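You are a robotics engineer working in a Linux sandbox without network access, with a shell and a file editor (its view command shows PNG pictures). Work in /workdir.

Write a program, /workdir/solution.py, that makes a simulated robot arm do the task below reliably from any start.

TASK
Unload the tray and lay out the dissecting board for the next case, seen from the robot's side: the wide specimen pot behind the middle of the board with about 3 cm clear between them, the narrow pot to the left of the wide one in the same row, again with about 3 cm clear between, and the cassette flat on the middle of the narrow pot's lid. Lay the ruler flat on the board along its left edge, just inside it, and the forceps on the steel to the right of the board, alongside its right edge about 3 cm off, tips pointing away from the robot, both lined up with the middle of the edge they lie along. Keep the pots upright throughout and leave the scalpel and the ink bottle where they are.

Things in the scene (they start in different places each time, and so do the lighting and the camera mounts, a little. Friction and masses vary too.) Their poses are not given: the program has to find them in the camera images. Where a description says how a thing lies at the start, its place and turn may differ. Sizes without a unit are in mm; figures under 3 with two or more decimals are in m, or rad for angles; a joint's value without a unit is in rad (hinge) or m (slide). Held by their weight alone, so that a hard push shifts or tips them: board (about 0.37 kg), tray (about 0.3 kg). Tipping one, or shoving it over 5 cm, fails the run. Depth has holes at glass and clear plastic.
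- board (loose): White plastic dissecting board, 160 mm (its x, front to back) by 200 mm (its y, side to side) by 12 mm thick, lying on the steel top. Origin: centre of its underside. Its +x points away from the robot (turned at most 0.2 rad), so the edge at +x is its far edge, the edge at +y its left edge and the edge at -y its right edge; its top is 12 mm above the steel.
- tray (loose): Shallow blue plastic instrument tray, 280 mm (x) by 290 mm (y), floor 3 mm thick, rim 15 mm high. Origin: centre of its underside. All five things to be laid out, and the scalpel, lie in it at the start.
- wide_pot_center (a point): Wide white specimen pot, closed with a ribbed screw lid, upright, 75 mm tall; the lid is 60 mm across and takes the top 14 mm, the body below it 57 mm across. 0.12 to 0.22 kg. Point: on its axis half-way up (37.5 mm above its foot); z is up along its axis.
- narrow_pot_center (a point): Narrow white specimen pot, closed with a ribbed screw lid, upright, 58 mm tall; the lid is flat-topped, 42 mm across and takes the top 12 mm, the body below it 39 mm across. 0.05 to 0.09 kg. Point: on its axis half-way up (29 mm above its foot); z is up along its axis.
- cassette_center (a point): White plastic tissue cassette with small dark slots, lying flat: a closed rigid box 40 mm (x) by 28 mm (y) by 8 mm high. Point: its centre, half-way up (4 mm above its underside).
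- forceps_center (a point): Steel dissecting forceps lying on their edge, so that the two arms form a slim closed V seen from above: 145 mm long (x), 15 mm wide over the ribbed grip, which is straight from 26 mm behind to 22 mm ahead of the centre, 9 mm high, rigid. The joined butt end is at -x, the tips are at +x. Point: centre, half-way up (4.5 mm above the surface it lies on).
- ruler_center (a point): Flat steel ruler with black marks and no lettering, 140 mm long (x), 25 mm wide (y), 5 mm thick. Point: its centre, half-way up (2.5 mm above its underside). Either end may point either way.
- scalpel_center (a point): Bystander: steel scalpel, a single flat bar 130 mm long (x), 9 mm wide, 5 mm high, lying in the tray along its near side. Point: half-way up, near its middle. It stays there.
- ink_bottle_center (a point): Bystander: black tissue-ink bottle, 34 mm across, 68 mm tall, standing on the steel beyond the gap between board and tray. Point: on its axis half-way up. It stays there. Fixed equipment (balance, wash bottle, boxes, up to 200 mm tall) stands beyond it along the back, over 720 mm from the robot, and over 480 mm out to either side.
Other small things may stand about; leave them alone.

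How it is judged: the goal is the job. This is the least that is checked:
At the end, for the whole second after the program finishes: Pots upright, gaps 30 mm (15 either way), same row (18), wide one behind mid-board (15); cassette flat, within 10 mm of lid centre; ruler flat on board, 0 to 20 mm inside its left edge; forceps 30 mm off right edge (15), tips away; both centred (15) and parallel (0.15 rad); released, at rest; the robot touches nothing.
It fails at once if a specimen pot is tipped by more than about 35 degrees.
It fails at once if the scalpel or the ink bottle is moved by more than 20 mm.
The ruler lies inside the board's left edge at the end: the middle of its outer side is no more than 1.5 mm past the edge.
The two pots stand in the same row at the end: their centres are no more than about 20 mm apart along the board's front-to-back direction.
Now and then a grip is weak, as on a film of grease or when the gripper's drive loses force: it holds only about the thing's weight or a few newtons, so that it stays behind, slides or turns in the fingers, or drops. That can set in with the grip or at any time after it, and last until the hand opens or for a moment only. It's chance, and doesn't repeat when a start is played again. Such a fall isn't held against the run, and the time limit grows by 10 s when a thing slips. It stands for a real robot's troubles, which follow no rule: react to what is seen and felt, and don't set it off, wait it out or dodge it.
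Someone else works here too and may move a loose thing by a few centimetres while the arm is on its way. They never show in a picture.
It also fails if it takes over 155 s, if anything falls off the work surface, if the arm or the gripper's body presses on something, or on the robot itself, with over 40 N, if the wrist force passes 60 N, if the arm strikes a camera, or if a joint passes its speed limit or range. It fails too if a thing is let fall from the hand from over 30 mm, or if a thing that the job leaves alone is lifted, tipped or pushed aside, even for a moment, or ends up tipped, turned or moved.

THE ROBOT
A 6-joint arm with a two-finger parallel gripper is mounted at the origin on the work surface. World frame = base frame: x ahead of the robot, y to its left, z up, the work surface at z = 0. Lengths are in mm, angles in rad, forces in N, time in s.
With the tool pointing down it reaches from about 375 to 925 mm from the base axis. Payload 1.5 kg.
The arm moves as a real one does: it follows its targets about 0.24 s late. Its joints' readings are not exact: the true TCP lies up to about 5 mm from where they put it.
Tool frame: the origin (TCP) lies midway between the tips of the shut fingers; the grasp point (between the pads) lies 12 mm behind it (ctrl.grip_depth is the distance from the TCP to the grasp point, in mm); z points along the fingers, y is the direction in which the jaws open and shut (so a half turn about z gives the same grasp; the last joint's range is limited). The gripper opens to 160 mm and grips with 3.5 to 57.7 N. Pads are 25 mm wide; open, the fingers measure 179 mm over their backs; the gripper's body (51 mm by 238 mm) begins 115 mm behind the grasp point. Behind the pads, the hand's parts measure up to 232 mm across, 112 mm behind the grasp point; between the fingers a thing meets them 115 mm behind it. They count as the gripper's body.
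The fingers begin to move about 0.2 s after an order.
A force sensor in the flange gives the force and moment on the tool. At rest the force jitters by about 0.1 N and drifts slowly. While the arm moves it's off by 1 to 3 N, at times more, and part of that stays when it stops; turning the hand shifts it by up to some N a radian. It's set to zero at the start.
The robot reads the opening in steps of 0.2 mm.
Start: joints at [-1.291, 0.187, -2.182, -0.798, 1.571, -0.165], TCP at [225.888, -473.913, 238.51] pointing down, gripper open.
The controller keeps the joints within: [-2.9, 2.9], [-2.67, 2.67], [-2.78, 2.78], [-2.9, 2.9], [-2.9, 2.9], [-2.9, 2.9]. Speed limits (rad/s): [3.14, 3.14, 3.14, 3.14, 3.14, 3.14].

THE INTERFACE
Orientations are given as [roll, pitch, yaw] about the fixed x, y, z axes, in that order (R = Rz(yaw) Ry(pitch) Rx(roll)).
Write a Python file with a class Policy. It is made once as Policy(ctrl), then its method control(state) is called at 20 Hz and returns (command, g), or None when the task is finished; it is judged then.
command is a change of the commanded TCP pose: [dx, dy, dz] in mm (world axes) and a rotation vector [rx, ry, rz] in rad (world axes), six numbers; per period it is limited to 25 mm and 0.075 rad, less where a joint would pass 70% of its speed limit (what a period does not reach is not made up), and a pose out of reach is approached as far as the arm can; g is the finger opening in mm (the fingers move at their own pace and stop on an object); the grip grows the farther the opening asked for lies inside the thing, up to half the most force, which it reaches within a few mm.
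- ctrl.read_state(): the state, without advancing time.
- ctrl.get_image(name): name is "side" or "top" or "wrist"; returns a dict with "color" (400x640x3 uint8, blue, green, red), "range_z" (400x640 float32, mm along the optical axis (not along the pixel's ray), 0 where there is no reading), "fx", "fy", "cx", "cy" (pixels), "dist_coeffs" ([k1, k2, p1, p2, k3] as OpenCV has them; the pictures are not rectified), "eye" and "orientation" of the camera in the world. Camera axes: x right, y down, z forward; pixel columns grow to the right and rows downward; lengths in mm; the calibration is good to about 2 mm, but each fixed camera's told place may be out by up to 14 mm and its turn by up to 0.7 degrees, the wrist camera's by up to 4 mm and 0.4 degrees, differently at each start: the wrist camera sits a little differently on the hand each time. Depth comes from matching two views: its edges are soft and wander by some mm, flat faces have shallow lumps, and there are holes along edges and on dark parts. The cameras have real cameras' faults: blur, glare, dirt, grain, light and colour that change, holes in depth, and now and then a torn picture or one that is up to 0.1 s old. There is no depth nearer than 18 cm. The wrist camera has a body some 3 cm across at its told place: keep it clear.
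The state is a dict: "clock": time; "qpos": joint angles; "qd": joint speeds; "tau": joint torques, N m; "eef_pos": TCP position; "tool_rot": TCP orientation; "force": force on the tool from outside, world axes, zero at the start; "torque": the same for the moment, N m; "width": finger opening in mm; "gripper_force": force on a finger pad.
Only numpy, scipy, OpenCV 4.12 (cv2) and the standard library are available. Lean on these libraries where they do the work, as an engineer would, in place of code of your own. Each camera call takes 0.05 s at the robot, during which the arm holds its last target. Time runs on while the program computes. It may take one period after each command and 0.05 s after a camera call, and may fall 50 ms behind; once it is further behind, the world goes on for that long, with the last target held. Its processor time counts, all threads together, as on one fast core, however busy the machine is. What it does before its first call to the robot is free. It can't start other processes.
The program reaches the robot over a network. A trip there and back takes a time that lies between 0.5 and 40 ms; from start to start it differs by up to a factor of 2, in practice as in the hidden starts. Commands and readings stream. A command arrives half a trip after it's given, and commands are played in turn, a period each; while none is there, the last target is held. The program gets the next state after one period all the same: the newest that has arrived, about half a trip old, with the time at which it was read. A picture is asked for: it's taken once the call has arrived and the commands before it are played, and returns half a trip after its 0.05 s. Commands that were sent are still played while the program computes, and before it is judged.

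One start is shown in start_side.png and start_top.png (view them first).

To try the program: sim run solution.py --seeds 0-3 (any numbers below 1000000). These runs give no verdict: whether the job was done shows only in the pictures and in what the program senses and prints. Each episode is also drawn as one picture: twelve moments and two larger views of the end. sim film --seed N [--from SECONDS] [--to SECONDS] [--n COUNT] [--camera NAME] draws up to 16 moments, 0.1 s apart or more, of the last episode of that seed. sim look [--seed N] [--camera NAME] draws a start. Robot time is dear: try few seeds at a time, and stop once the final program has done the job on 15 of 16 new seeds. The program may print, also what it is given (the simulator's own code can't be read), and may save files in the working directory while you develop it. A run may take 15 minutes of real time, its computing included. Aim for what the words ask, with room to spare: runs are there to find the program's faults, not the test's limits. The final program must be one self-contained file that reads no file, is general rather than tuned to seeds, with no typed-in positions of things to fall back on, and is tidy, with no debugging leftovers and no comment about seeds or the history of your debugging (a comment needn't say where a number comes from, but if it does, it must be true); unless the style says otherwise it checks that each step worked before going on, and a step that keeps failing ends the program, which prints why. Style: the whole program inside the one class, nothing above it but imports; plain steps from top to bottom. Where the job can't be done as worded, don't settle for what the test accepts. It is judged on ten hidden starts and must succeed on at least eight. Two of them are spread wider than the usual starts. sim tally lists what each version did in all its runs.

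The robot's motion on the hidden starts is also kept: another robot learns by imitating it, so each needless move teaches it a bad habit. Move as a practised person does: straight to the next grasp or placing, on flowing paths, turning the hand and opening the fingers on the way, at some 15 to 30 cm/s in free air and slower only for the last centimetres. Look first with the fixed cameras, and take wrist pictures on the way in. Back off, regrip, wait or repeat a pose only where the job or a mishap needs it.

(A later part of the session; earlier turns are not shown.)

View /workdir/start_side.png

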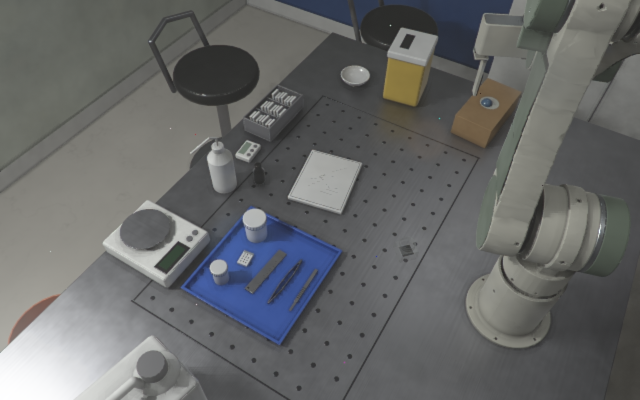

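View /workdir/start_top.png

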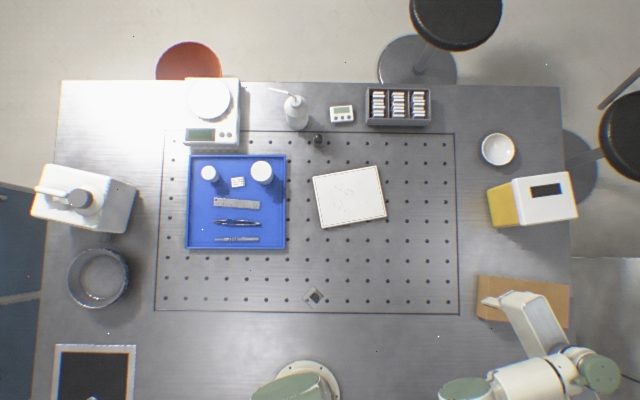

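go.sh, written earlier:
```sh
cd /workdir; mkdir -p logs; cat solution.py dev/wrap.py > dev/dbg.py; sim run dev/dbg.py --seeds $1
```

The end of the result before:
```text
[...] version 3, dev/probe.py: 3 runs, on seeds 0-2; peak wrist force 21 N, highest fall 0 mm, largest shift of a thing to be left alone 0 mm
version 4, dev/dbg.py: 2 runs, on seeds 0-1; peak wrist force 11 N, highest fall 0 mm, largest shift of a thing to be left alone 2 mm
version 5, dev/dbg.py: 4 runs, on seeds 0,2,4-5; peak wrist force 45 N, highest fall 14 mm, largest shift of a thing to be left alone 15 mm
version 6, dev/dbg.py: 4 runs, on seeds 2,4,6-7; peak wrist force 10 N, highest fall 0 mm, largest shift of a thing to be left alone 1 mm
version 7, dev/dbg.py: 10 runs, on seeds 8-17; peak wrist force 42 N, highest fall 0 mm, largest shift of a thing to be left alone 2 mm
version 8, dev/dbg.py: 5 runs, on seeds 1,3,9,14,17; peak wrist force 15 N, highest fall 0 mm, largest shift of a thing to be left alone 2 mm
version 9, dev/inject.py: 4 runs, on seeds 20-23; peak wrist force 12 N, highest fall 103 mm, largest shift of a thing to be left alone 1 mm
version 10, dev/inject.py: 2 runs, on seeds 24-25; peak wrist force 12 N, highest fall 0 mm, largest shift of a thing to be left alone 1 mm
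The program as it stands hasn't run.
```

```bash
cd /workdir && sed -n 286,592p solution.py; cat dev/wrap.py
```

```bash
cd /workdir && mkdir -p old && mv logs/* old/; sh dev/go.sh 100-103
```

```text
            above = points[:, 2] - point[2]
            finger = np.hypot(np.maximum(x - 12.5, 0), np.maximum(y - width / 2 - play - self.FINGER, 0))
            body = np.hypot(np.maximum(x - 26, 0), np.maximum(y - 119, 0))
            cost += max(14 - finger[above > -3].min(initial=99), 0) * 0.3
            cost += max(25 - body[above > 110].min(initial=99), 0) * 0.3
            ranked.append((cost + abs(yaw - self.end()[3]), yaw, width))
        if not ranked:
            raise self.Failed(f"the wrist cannot turn far enough for the {name}")
        _, yaw, width = min(ranked)
        return np.array([*point, yaw, 0]), width + 2 * play

    def obstacles(self, skip):
        """Points (x, y, top) on the fixtures and on the outlines of all things but one."""
        return np.vstack([self.fixtures, *(self.outline(name) for name in self.pose if name != skip)])

    def outline(self, name):
        length, width, height = self.SIZE[name]
        angle = np.linspace(0, 2 * np.pi, max(length, 48), endpoint=False)
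        ring = np.column_stack([np.cos(angle), np.sin(angle)])
        if name not in self.POTS:
            ring /= np.abs(ring).max(axis=1, keepdims=True)
        xy = self.to_local(ring * (length / 2, width / 2), (0, 0, -self.pose[name][2])) + self.pose[name][:2]
        return np.column_stack([xy, np.full(len(xy), self.support(name) + height)])

    def safe_heights(self, path, opening):
        """For each pose of a path, the lowest z at which the hand and its load clear everything."""
        points = self.obstacles(self.held)
        points = points[points[:, 2] > 21]
        fingers = max(self.opening, opening) / 2 + self.FINGER
        parts = [(12.5, fingers, 0), (90, 30, -175)]    # fingers and camera: half sizes, reach below the tips
        if self.held:
            length, width, height = self.SIZE[self.held]
            parts.append((length / 2, width / 2, max(self.hang, height - 7)))   # it may slide down
        heights = []
        for pose in path:
            along, across = np.abs(self.to_local(points[:, :2], pose[[0, 1, 3]])).T
            needs = [points[(along < a + 20) & (across < b + 20), 2].max(initial=17) + below for a, b, below in parts]
            heights.append(max(*needs, self.body_height(points, pose, 20)))
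        return np.array(heights) + 11

    def body_height(self, points, pose, margin):
        """The lowest z at which the gripper's body, grown sideways by a margin, is above the points."""
        along, across = self.to_local(points[:, :2], pose[[0, 1, 3]]).T
        across = across - 124 * np.sin(pose[4])
        under = (np.abs(along) < 26 + margin) & (np.abs(across) < 119 * np.cos(pose[4]) + margin)
        return (points[:, 2] + across * np.tan(pose[4]) - 120 * np.cos(pose[4]))[under].max(initial=-np.inf)

    def support(self, name, xy=None):
        """Height of the surface that a thing lies on, or would lie on at xy."""
        if name in ("board", "tray"):
            return 0.0
        return float(self.ground(name, np.array(self.pose[name][:2] if xy is None else xy)))

    def ground(self, name, xy, overhang=0):
        height = np.where(self.outside("tray", xy) < 0, self.TRAY_FLOOR, 0)
        height = np.where(self.outside("board", xy) < 0, self.SIZE["board"][2], height)
        if name == "cassette":
            lid = self.support("narrow pot") + self.SIZE["narrow pot"][2]
            height = np.where(self.outside("narrow pot", xy) < overhang, lid, height)
        return height

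    def outside(self, name, xy):
        """How far points lie outside a thing's outline (negative inside)."""
        return self.outline_distance(name, self.to_local(xy, self.pose[name]))

    def outline_distance(self, name, local):
        length, width, _ = self.SIZE[name]
        x, y = local[..., 0], np.abs(local[..., 1])
        if name in self.POTS:
            return np.hypot(x, y) - width / 2
        half = np.interp(x, (-length / 2, -24, 24, length / 2), (2.5, 8, 8, 2)) if name == "forceps" else width / 2
        return np.maximum(np.abs(x) - length / 2, y - half)

    # ---------------------------------------------------------------- moving

    def tick(self):
        """Send one period's command, and feel whether the load is still there."""
        step = self.queue[0] if len(self.queue) else np.zeros(5)
        self.queue = self.queue[1:]
        before, after = (Rotation.from_euler("xz", (-pose[4], pose[3])) for pose in (self.sent, self.sent + step))
        self.sent = self.sent + step
        yield np.concatenate([step[:3], (after * before.inv()).as_rotvec()]), float(self.opening)
        if self.backlog:
            self.locate(*self.backlog.pop(0))
        if self.held and self.state["width"] < self.held_width - 6:
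            name, self.held, self.hang = self.held, None, 0.0
            print(f"The {name} slipped out of the fingers.")
            self.pose[name] = np.array([*self.state["eef_pos"][:2], self.state["tool_rot"][2] - self.held_turn])
            raise self.Lost(name)

    def resync(self):
        """With the arm at rest: if it could not follow all commands, count on from where it is."""
        if np.linalg.norm(self.state["eef_pos"][:2] - self.sent[:2]) > 4:
            self.sent[:2] = self.state["eef_pos"][:2]

    def wait(self, done, seconds):
        for _ in range(round(seconds / self.DT)):
            if done():
                break
            yield from self.tick()

    def pause(self, seconds):
        yield from self.wait(lambda: False, seconds)

    def end(self):
        """The pose that the queued motion leads to."""
        return self.sent + self.queue.sum(axis=0)

    def ease(self, seconds, ramp):
        """Shares of a move for each period: steady for some seconds, with smooth ramps."""
        shares = np.convolve(np.ones(max(int(np.ceil(seconds / self.DT)), 1)), np.hanning(ramp + 2)[1:-1])
        return shares / shares.sum()

    def move(self, change, shares, delay=0):
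        self.blend(np.outer(shares, change), delay)

    def rise(self, height, shares, delay=0):
        self.move([0, 0, height, 0, 0], shares, delay)

    def blend(self, steps, delay):
        """Add steps to the queued motion, so that moves overlap and flow into each other."""
        self.queue = np.pad(self.queue, ((0, max(delay + len(steps) - len(self.queue), 0)), (0, 0)))
        self.queue[delay:delay + len(steps)] += steps

    def brake(self):
        self.queue = np.outer([0.8, 0.6, 0.4, 0.2], self.queue[:1].sum(axis=0))

    def travel(self, target, opening, glide=0):
        """Move to a pose in one arc, just high enough to clear what stands in the way.

        The arc curves on downwards by glide. Returns when only the way down is left in the queue.
        """
        start = self.end()
        change = np.array(target) - start
        seconds = max(np.hypot(*change[:2]) / self.SPEED, np.hypot(*change[3:]) / self.TURN_SPEED)
        share = np.cumsum(self.ease(seconds, 10 if seconds > 0.15 else 6))
        path = start + np.outer(share, change * self.SIDEWAYS)

        # Bow outwards where the straight line would pass too near the arm's base.
        reach = np.hypot(path[:, 0], path[:, 1])
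        bow = 4 * share * (1 - share)
        lack = np.max((min(self.MIN_REACH, reach[0], reach[-1]) - reach) / np.maximum(bow, 0.3))
        path[:, :2] *= (1 + max(lack, 0) * bow / reach)[:, None]

        # Rise, and set off sideways as soon as that is safe.
        safe = self.safe_heights(path, opening)
        last = max(target[2], safe[-1])
        top = max(safe.max(), last, start[2])
        if self.just_left or (self.held and start[2] < safe[0]):
            top = max(top, safe[0] + 14, start[2] + 40)
        if top > start[2]:
            self.rise(top - start[2], self.ease((top - start[2]) / self.LIFT_SPEED, 7))
        rising = len(self.queue)
        z = self.sent[2] + np.cumsum(np.pad(self.queue[:, 2], (0, len(path))))
        clear = safe[0] - 8
        safe *= share * seconds * self.SPEED > 2
        delay = next(k for k in range(rising + 1) if np.all(z[k:k + len(path)] > safe - 0.1))
        self.blend(np.diff(path, axis=0, prepend=[start]), delay)
        arrival = delay + len(path)

        # Come down as early and as gently as is safe.
        if top > last:
            safe = np.pad(safe, (delay, 0))
            for begin in range(max(rising - 3, 0), arrival + rising + 1):
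                shares = self.ease(max((top - last) / self.LIFT_SPEED, (arrival - begin - 9) * self.DT), 7)
                z = top - (top - last) * np.cumsum(shares)
                if np.all(z[:len(safe[begin:])] > safe[begin:begin + len(z)] - 0.1):
                    break
            self.rise(last - top, shares, begin)
        if glide:
            early = 7 if safe[-8:].max() < last - 8 else 4
            self.rise(-glide, self.ease(glide / 110, 7), max(len(self.queue) - early, rising))

        # The fingers keep still until they are clear, and the thing just let go is checked in passing.
        while arrival > 0 or self.just_left or not (self.held or self.opening == opening):
            if self.just_left and (self.state["eef_pos"][2] > self.just_left[1] or arrival < -20):
                name, self.just_left = self.just_left[0], None
                if name and not (self.look(name) and self.in_place(name)):
                    print(f"The {name} does not lie where it was put.")
                    raise self.Lost(name)
            if not (self.held or self.just_left) and (self.state["eef_pos"][2] > clear or arrival < -20):
                self.opening = opening
            arrival -= 1
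            yield from self.tick()

    def approach(self, plan, watched, view, stop, later=()):
        """Travel to a little above the planned pose, and aim by wrist pictures on the way in.

        The hand comes in at the height view above that pose, and curves down to the height stop.
        """
        seen = False
        for _ in range(self.MAX_TRIES):
            target, opening = plan()
            yield from self.travel(target + (0, 0, view, 0, 0), opening, view - stop)
            for delay in (0, 0.2):
                yield from self.pause(delay)
                found = self.look(watched, later)
                seen, later = seen or found, ()
                target, new_opening = plan()
                change = (target - self.end()) * self.SIDEWAYS
                miss = max(np.hypot(*change[:2]), 60 * np.hypot(*change[3:]), 2 * abs(new_opening - opening))
                if miss > 22:
                    break
                self.move(change, self.ease(0.1, 5))
                if found and miss < 4.5:
                    break
            if seen and miss <= 22:
                return
            self.brake()
            if not seen:
                yield from self.search(watched)
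                seen = True
        raise self.Failed(f"cannot line the hand up with the {watched}")

    def land(self, expected, touch):
        """Go down to a height. With touch, feel for the surface there and stop without pressing."""
        drop = self.end()[2] - expected + (1.2 if touch else 0)
        self.rise(-drop, self.ease(drop / 80, 6), max(len(self.queue) - 6, 0))
        forces = [self.state["force"][2]]
        for _ in range(100):
            yield from self.tick()
            z = self.state["eef_pos"][2]
            if self.state["force"][2] - np.median(forces) > (3 if z < expected + 6 else 9):
                break
            forces.append(self.state["force"][2])
            if len(self.queue):
                continue
            if z < expected - (2.5 if self.held else 7) or (not touch and z < expected + 2.5):
                return
            if touch and z < self.sent[2] + 1.8:
                self.rise(-0.4, [1])
        if touch and not self.held and abs(z - expected) < 3:
            self.z_error += z - expected
        self.queue = self.queue[:0]
        self.rise(z + 1.1 - self.sent[2], [0.7, 0.3])
        yield from self.pause(0.1)      # fingers that move while pressing would drag the tray or the board

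    # ---------------------------------------------------------------- seeing

    def cloud(self, camera, image):
        """World points for a picture's pixels (rows x columns x 3); meaningless where there is no depth."""
        if camera not in self.rays:
            matrix = np.array([[image["fx"], 0, image["cx"]], [0, image["fy"], image["cy"]], [0, 0, 1]])
            pixels = np.indices(image["range_z"].shape, np.float32)[::-1].reshape(2, -1).T
            flat = cv2.undistortPoints(pixels[:, None].copy(), matrix, np.array(image["dist_coeffs"]))
            self.rays[camera] = cv2.convertPointsToHomogeneous(flat).reshape(*image["range_z"].shape, 3)
        turn = Rotation.from_euler("xyz", image["orientation"]).as_matrix()
        eye = image["eye"] + (turn @ self.camera_shift if camera == "wrist" else 0)
        return cv2.transform(self.rays[camera] * image["range_z"][..., None], np.column_stack([turn, eye]))

    def is_blue(self, image):
        colour = cv2.blur(image["color"], (2, 2)).astype(np.float32)
        return colour[..., 0] > 1.4 * colour[..., 2] + 8

    def fit_steel(self, points, blue, band):
        """The plane z = a x + b y + c of the steel top, as (a, b, c)."""
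        z = points[:, 2] - self.TRAY_FLOOR * blue
        terms = np.column_stack([points[:, :2], np.ones(len(points))])
        near = np.abs(z) < 35
        if near.sum() < 100:
            return None
        plane = np.array([0, 0, np.percentile(z[near], 30)])
        for width in (2 * band, band, band):
            near = np.abs(z - terms @ plane) < width
            plane = np.linalg.lstsq(terms[near], z[near], rcond=None)[0]
        return plane

    def calibrate_wrist_camera(self):
        """Correct the wrist camera's place by where it sees the two open fingertips."""
        image = self.ctrl.get_image("wrist")
        hand = Rotation.from_euler("xyz", self.state["tool_rot"])
        points = self.cloud("wrist", image)[(image["range_z"] > 0) & (image["range_z"] < 240)]
        x, y, z = hand.inv().apply(points - self.state["eef_pos"]).T
        to_camera = Rotation.from_euler("xyz", image["orientation"]).inv()
        self.fingertips = to_camera.apply(self.state["eef_pos"] - image["eye"])
        inner, front = [], []
        for side in (-1, 1):
            finger = (np.abs(side * y - self.state["width"] / 2) < 15) & (np.abs(z + 15) < 8)
            pad = finger & (np.abs(x) < 7)
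            if pad.sum() < 15:
                return
            inner.append(np.median(y[pad]))
            front.extend(x[finger & (side * (y - inner[-1]) > 2.5)])
        error = np.clip([np.median(front) - 12.5 if front else 0, np.mean(inner), 0], -6, 6)
        self.camera_shift = -(to_camera * hand).apply(error)

    def survey(self):
        """Find the things roughly, and everything that stands about, with the top camera."""
        images = [self.ctrl.get_image("top") for _ in range(3)]
        depth = cv2.medianBlur(np.median([image["range_z"] for image in images], axis=0), 3)

        # A hole in the depth (a spout, a dark cap) is taken to be as high as what it borders.
        holes = depth == 0
        labels, count = ndimage.label(holes)
        nearest = ndimage.minimum_filter(np.where(holes, np.inf, depth), 7)
        depth[holes] = ndimage.minimum(nearest[holes], labels[holes], np.arange(1, count + 1))[labels[holes] - 1]
        points, eye = self.cloud("top", dict(images[-1], range_z=depth)), np.array(images[-1]["eye"])
        area = (np.abs(points[..., 0] - 550) < 350) & (np.abs(points[..., 1]) < 620) & (points[..., 2] < 220)
        blue = np.sum([self.is_blue(each) for each in images], axis=0) >= 2
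        red = np.median([each["color"][..., 2][area] for each in images], axis=0)
        points, blue, holes = points[area], blue[area], holes[area]

        # Level the camera by the steel top.
        a, b, c = self.fit_steel(points[~holes][::10], blue[~holes][::10], 5)
        tilt = Rotation.from_rotvec([-b, a, 0])
        points = tilt.apply(points - eye) + eye - (0, 0, a * eye[0] + b * eye[1] + c)
        xy, z = points[:, :2], points[:, 2]

import pickle, time, os
Base=Policy
class Rec:
    def __init__(s,c,p): s.c=c; s.p=p
    def get_image(s,n):
        im=s.c.get_image(n); s.p.ims.append((n,im,s.p.state,{k:v.copy() for k,v in s.p.pose.items()})); return im
    def __getattr__(s,k): return getattr(s.c,k)
class Policy(Base):
    def __init__(s,ctrl):
        np.set_printoptions(precision=2,suppress=True,linewidth=200)
        s.ims=[]; s.log=[]; s.txt=[]; super().__init__(Rec(ctrl,s))
    def say(s,*a): s.txt.append('%6.2f '%s.state['clock']+' '.join(str(x) for x in a))
    def control(s,st):
        try: r=super().control(st)
        except Exception:
            import traceback; traceback.print_exc(); print(traceback.format_exc()); r=None
        s.log.append((s.sent.copy(),s.opening,st,s.held))
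        if r is None:
            b=s.pose['board']
            print('final',{n:(s.to_local(s.pose[n][:2],(*s.goal(n)[:2],b[2])).round(1).tolist(),round(float(s.wrap(s.pose[n][2]-b[2],2*np.pi if n=='forceps' else np.pi)),2)) if n in('ruler','forceps') else s.to_local(s.pose[n][:2],(*s.goal(n)[:2],b[2])).round(1).tolist() for n in s.JOBS if n in s.pose},'tips %.1f'%getattr(s,'tips_ahead',0))
            e=[im for n,im,*_ in s.ims if n=='top'][0]['eye']; key='%d_%d'%(e[0]*10,e[2]*10)
            tr=[p['tray'] for *_,p in s.ims[6:] if 'tray' in p]; print('tray',s.pose['tray']-tr[0],end=' '); print('lean %.2f'%max(abs(l[0][4]) for l in s.log),'weak',[('%.1f'%l[2]['clock'],l[3]) for k,l in zip(s.log,s.log[1:]) if k[3] and l[3] and l[2]['gripper_force']<15<k[2]['gripper_force']],'key',key,'looks',len(s.ims),'searches',sum('search' in t for t in s.txt),'picks',sum(' pick ' in t for t in s.txt),'aborts',sum('abort' in t for t in s.txt))
            open('/workdir/logs/%s.txt'%key,'w').write('\n'.join(s.txt)+'\n')
            pickle.dump((s.log,s.ims[:4]+s.ims[4:][-28:],s.camera_shift,s.pose),open('/workdir/logs/%s.pkl'%key,'wb'))
        return r
    def refine(s,*a):
        s.m=super().refine(*a); return s.m
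    def locate(s,name,*a):
        old=s.pose.get(name,np.zeros(3)).copy(); t=time.process_time(); r=super().locate(name,*a)
        s.say('   #%d'%(len(s.ims)-1),name,'OK' if r else 'no',s.pose.get(name),'d',s.pose.get(name,old)-old,'kept' if r and np.all(s.pose[name]==old) else '','mis %.2f seen %.2f'%s.m[1:3],'%dms'%(1e3*(time.process_time()-t)),'tips %.1f'%s.tips_ahead if name=='forceps' else ''); return r
    def pick(s,n):
        s.say('pick',n); r=yield from super().pick(n); s.say('picked',r,'w',s.state['width'],'F %.1f'%s.state['gripper_force'],'hang %.1f'%s.hang,s.sent,s.state['eef_pos']-s.sent[:3]); return r
    def search(s,n):
        s.say('search',n); yield from super().search(n)
    def brake(s):
        s.say('abort',s.state['eef_pos']); super().brake()
    def orient_forceps(s,pose,points):
        along, across = s.to_local(points[:, :2], pose).T
        relief = points[:, 2] - s.support("forceps", pose[:2]); o=[]
        for side in (-1, 1):
            end = (np.abs(side * along - 62) < 6) & (np.abs(across) < 1.5) & (relief < 14)
            o.append('%.1f(%d)'%(relief[end].mean() if end.any() else 0,end.sum()))
        r=super().orient_forceps(pose,points)
        s.say('ends',*(o if r[2]==pose[2] else o[::-1]),'z %.0f'%s.state['eef_pos'][2]); return r
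    def land(s,e,touch):
        yield from super().land(e,touch); s.say('landed dz %.1f'%(s.state['eef_pos'][2]-e),s.state['force'],'hang %.1f'%s.hang,'zerr %.1f'%s.z_error,'plane %.1f'%(s.pl@[*s.sent[:2],1]))
    def fit_steel(s,*a):
        s.pl=super().fit_steel(*a); return s.pl
```

```text
seed 100: ran (40.4 s, 0.14 s of it while the program computed)
  peaks (forces smoothed over 0.04 s; joint_speed as a share of its limit): {'wrist_N': 7.68, 'joint_speed': 0.57}
  printed:
    The board is laid out.
    final {'wide pot': [2.6, -0.3], 'narrow pot': [1.4, 0.9], 'ruler': ([1.6, -0.7], 0.0), 'forceps': ([5.4, -1.4], 0.0), 'cassette': [-1.6, -0.9]} tips 6.5
    tray [ 1.7  -0.54  0.01] lean 0.00 weak [('35.3', 'cassette')] key 4186_12074 looks 24 searches 0 picks 5 aborts 0
seed 101: ran (41.66 s, 0.13 s of it while the program computed)
  peaks (forces smoothed over 0.04 s; joint_speed as a share of its limit): {'wrist_N': 9.61, 'joint_speed': 0.52}
  printed:
    The board is laid out.
    final {'wide pot': [2.9, -1.9], 'narrow pot': [1.3, 0.5], 'ruler': ([2.8, 1.4], -0.02), 'forceps': ([1.0, -0.9], -0.01), 'cassette': [-0.6, 0.1]} tips 2.4
    tray [0.78 0.88 0.  ] lean 0.42 weak [] key 4019_11821 looks 22 searches 0 picks 5 aborts 0
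seed 102: ran (44.37 s, 0.15 s of it while the program computed)
  peaks (forces smoothed over 0.04 s; joint_speed as a share of its limit): {'wrist_N': 9.24, 'joint_speed': 0.54}; upsets: ['board was moved 26 mm at 6.1 s']
  printed:
    The board is laid out.
    final {'wide pot': [2.6, 0.2], 'narrow pot': [1.5, 0.6], 'ruler': ([0.6, -0.8], -0.01), 'forceps': ([2.0, -3.0], 0.0), 'cassette': [-0.5, 0.8]} tips 8.6
    tray [ 0.43 -2.36  0.  ] lean 0.00 weak [('12.8', 'narrow pot')] key 4038_12274 looks 22 searches 0 picks 5 aborts 1
seed 103: ran (33.57 s, 0.15 s of it while the program computed)
  peaks (forces smoothed over 0.04 s; joint_speed as a share of its limit): {'wrist_N': 8.84, 'joint_speed': 0.53}; upsets: ['board was moved 18 mm at 1.5 s']
  printed:
    Stopped: there is no room for the hand to lay down the forceps
    final {'wide pot': [2.1, 1.2], 'narrow pot': [1.5, 0.3], 'ruler': ([-0.0, -0.1], 0.01), 'forceps': ([2.3, 655.3], 1.38), 'cassette': [-1.1, 432.4]} tips 3.1
    tray [0.48 0.39 0.  ] lean 0.00 weak [] key 4093_11915 looks 18 searches 0 picks 4 aborts 2
seed 100 drawn, picture: /workdir/pics/film_56_100.png
seed 101 drawn, picture: /workdir/pics/film_56_101.png
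seed 102 drawn, picture: /workdir/pics/film_56_102.png
seed 103 drawn, picture: /workdir/pics/film_56_103.png
4 run
```

View /workdir/pics/film_56_103.png

```bash
cd /workdir && cat logs/4093_11915.txt; ls dev; sim look --seed 103 --camera top
```

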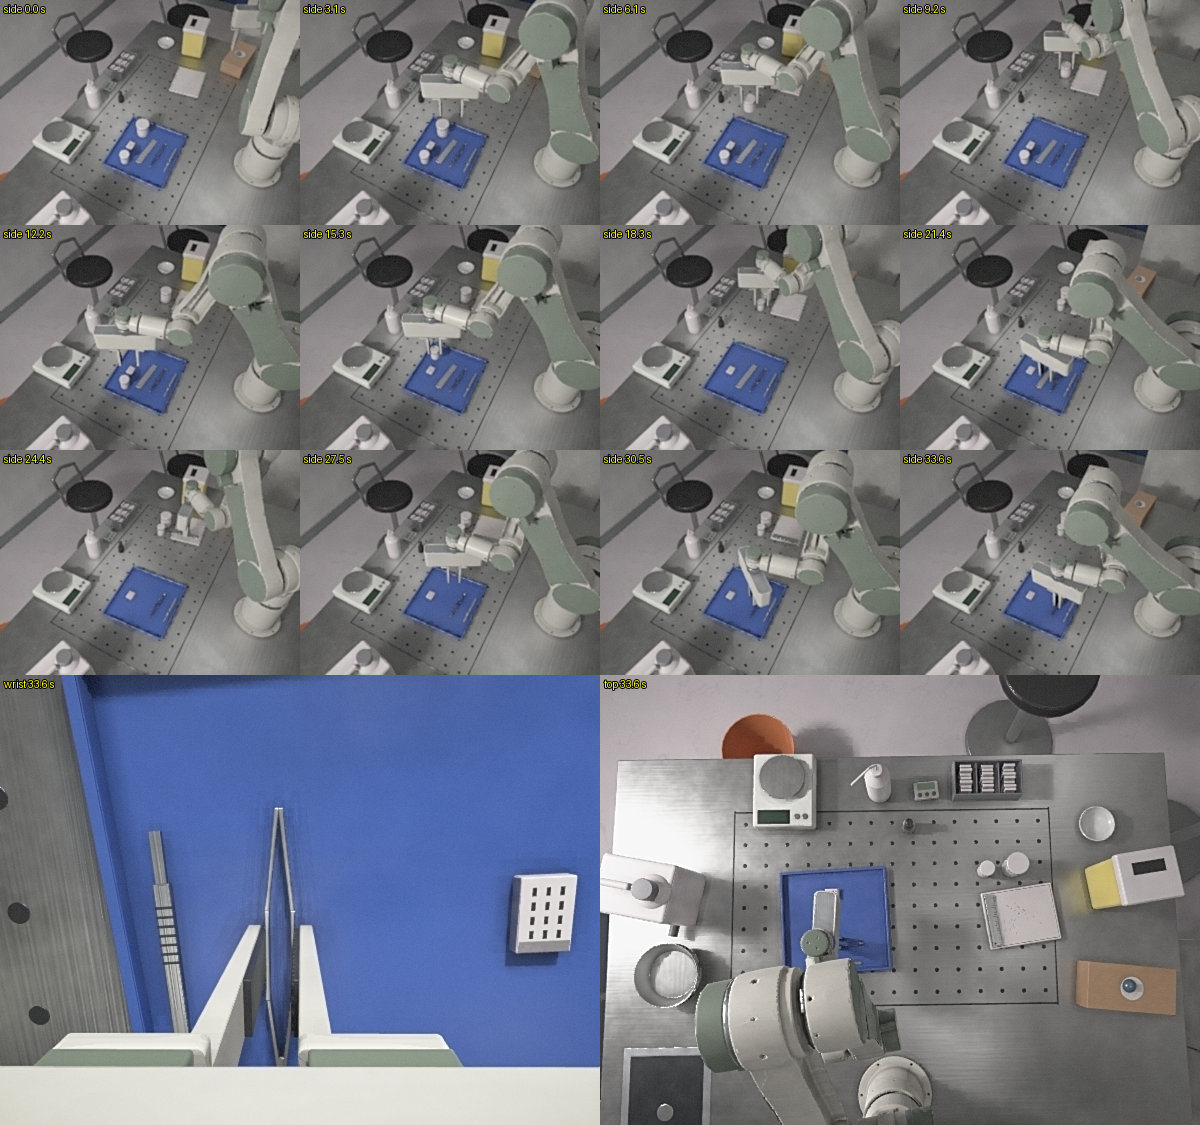

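```text
  0.00 pick wide pot
  3.26    #4 tray OK [472.67 159.33   0.04] d [  9.5  -10.23  -0.02]  mis 0.04 seen 0.35 7ms 
  3.26    #4 wide pot OK [533.62  78.73   0.06] d [  7.32 -11.19   0.  ]  mis 0.02 seen 1.00 22ms 
  3.38    #4 narrow pot no [523.28 261.34   0.06] d [0. 0. 0.]  mis 0.00 seen 0.00 4ms 
  3.42    #4 ruler no [459.5  173.87   1.49] d [0. 0. 0.]  mis 0.03 seen 0.13 21ms 
  3.48 ends 0.0(0) 4.7(34) z 106
  3.48    #4 forceps OK [475.91 221.28   4.73] d [475.91 221.28   4.73]  mis 0.15 seen 0.34 53ms tips 0.5
  3.52    #4 cassette OK [549.85 167.19  -1.53] d [  7.6  -14.44  -0.11]  mis 0.02 seen 0.80 14ms 
  3.52    #5 tray OK [473.04 159.22   0.03] d [ 0.38 -0.11 -0.  ]  mis 0.04 seen 0.37 3ms 
  3.52    #5 wide pot OK [533.33  78.56   0.06] d [-0.29 -0.17  0.  ]  mis 0.01 seen 1.00 12ms 
  4.49 landed dz 2.3 [ 0.68 -0.2  -0.29] hang 0.0 zerr 0.5 plane -0.5
  4.89 picked True w 59.527 F 28.9 hang 53.0 [533.33  78.56  56.5   -1.13   0.  ] [ 0.3  -0.06  0.51]
  7.14    #6 board OK [ 476.11 -359.28    0.13] d [  0.5  -26.03  -0.03]  mis 0.00 seen 0.95 11ms 
  7.14 abort [ 607.29 -292.57   94.88]
  7.81    #7 board OK [ 476.18 -359.51    0.13] d [ 0.07 -0.23  0.  ]  mis 0.00 seen 0.83 7ms 
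  9.12 landed dz 1.4 [-1.14  0.68  6.19] hang 53.0 zerr 0.5 plane 0.4
  9.38 pick narrow pot
  9.97    #8 board OK [ 476.23 -359.05    0.13] d [0.05 0.46 0.  ]  mis 0.00 seen 0.68 6ms 
  9.97    #8 wide pot OK [ 614.73 -340.83    0.44] d [0.72 0.68 0.  ]  mis 0.02 seen 1.00 13ms 
 12.44    #9 tray OK [471.39 159.16   0.03] d [-1.65 -0.06 -0.  ]  mis 0.05 seen 0.71 7ms 
 12.44    #9 narrow pot OK [530.11 249.73   0.06] d [  6.84 -11.62   0.  ]  mis 0.03 seen 0.99 19ms 
 12.57    #9 ruler OK [465.56 162.88   1.46] d [  6.06 -10.98  -0.03]  mis 0.01 seen 1.00 41ms 
 12.62    #9 forceps no [475.91 221.28   4.73] d [0. 0. 0.]  mis 0.67 seen 1.00 46ms tips 0.5
 12.67    #9 cassette OK [547.31 167.51  -1.58] d [-2.54  0.33 -0.05]  mis 0.02 seen 1.00 9ms 
 12.72    #10 tray OK [471.11 161.05   0.03] d [-0.27  1.89 -0.  ]  mis 0.04 seen 0.66 7ms 
 12.72    #10 narrow pot OK [530.47 249.74   0.06] d [0.35 0.01 0.  ]  mis 0.03 seen 1.00 7ms 
 13.63 landed dz 2.4 [-0.2  -0.18 -0.6 ] hang 0.0 zerr 0.5 plane -0.3
 14.03 picked True w 41.211 F 28.9 hang 36.0 [530.47 249.74  39.5   -1.13   0.  ] [0.35 0.11 0.58]
 16.73    #11 board OK [ 475.55 -359.94    0.13] d [-0.68 -0.89 -0.  ]  mis 0.01 seen 0.95 3ms 
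 16.73    #11 wide pot OK [ 615.18 -341.32    0.44] d [ 0.45 -0.49  0.  ]  mis 0.00 seen 1.00 11ms 
 17.70 landed dz 1.0 [-0.92  0.71  5.29] hang 36.0 zerr 0.5 plane 0.1
 17.95 pick ruler
 18.55    #12 board OK [ 475.94 -359.53    0.13] d [0.39 0.41 0.  ]  mis 0.01 seen 0.96 3ms 
 18.55    #12 narrow pot OK [ 606.24 -261.53    0.44] d [1.11 0.43 0.  ]  mis 0.03 seen 1.00 8ms 
 20.42    #13 tray OK [472.74 158.33   0.04] d [ 1.63 -2.72  0.01]  mis 0.03 seen 0.59 7ms 
 20.42    #13 ruler OK [466.98 161.99   1.46] d [ 1.41 -0.9   0.  ]  mis 0.02 seen 0.51 20ms 
 20.53    #13 forceps no [475.91 221.28   4.73] d [0. 0. 0.]  mis 0.61 seen 0.52 46ms tips 0.5
 20.58    #13 cassette no [547.31 167.51  -1.58] d [0. 0. 0.]  mis 0.01 seen 0.15 13ms 
 21.53 landed dz -0.1 [-2.53 -1.56  8.1 ] hang 0.0 zerr 0.5 plane -0.9
 21.93 picked True w 24.341 F 28.9 hang 1.1 [466.98 161.99   4.55  -1.68   0.  ] [ 0.62  0.14 -0.09]
 24.23    #14 board OK [ 475.36 -360.73    0.13] d [-0.58 -1.19  0.  ]  mis 0.00 seen 0.90 3ms 
 25.25 landed dz 0.3 [-1.77  2.68  5.48] hang 1.1 zerr 0.5 plane -0.6
 25.50 pick forceps
 26.10    #15 board OK [ 475.39 -360.84    0.13] d [ 0.03 -0.12 -0.  ]  mis 0.00 seen 0.89 7ms 
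 26.10    #15 ruler OK [ 465.1  -282.14    3.28] d [ 0.06 -0.24  0.01]  mis 0.01 seen 0.46 38ms 
 28.02    #16 tray OK [473.4  158.35   0.03] d [ 0.66  0.02 -0.01]  mis 0.03 seen 0.65 3ms 
 28.02 ends 6.6(79) 4.4(70) z 61
 28.02    #16 forceps OK [411.62 153.67   7.8 ] d [-64.29 -67.61   3.07]  mis 0.05 seen 1.00 55ms tips 1.7
 28.02 abort [476.97 201.68  61.21]
 28.13    #16 cassette OK [549.17 167.08  -1.59] d [ 1.86 -0.43 -0.  ]  mis 0.01 seen 1.00 9ms 
 31.03    #17 tray OK [473.52 159.61   0.04] d [0.12 1.25 0.  ]  mis 0.03 seen 0.70 7ms 
 31.03 ends 0.0(0) 4.6(56) z 61
 31.03    #17 forceps OK [412.33 155.11   7.8 ] d [ 0.71  1.44 -0.  ]  mis 0.08 seen 0.61 19ms tips 3.1
 31.85 landed dz 2.4 [-3.06  1.72 -0.54] hang 0.0 zerr 0.5 plane -1.4
 32.25 picked True w 14.701 F 28.8 hang 2.0 [412.33 155.11   5.45   1.51   0.  ] [0.33 0.06 0.51]
cap.py
dbg.py
ed.py
go.sh
inj.py
inj2.py
inject.py
lib.py
mont.py
pl.py
probe.py
t1.py
t10.py
t11.py
t2.py
t3.py
t4.py
t5.py
t6.py
t7.py
t8.py
t9.py
tr.py
v.py
v2.py
v3.py
wrap.py
picture: /workdir/pics/look_1.png
```

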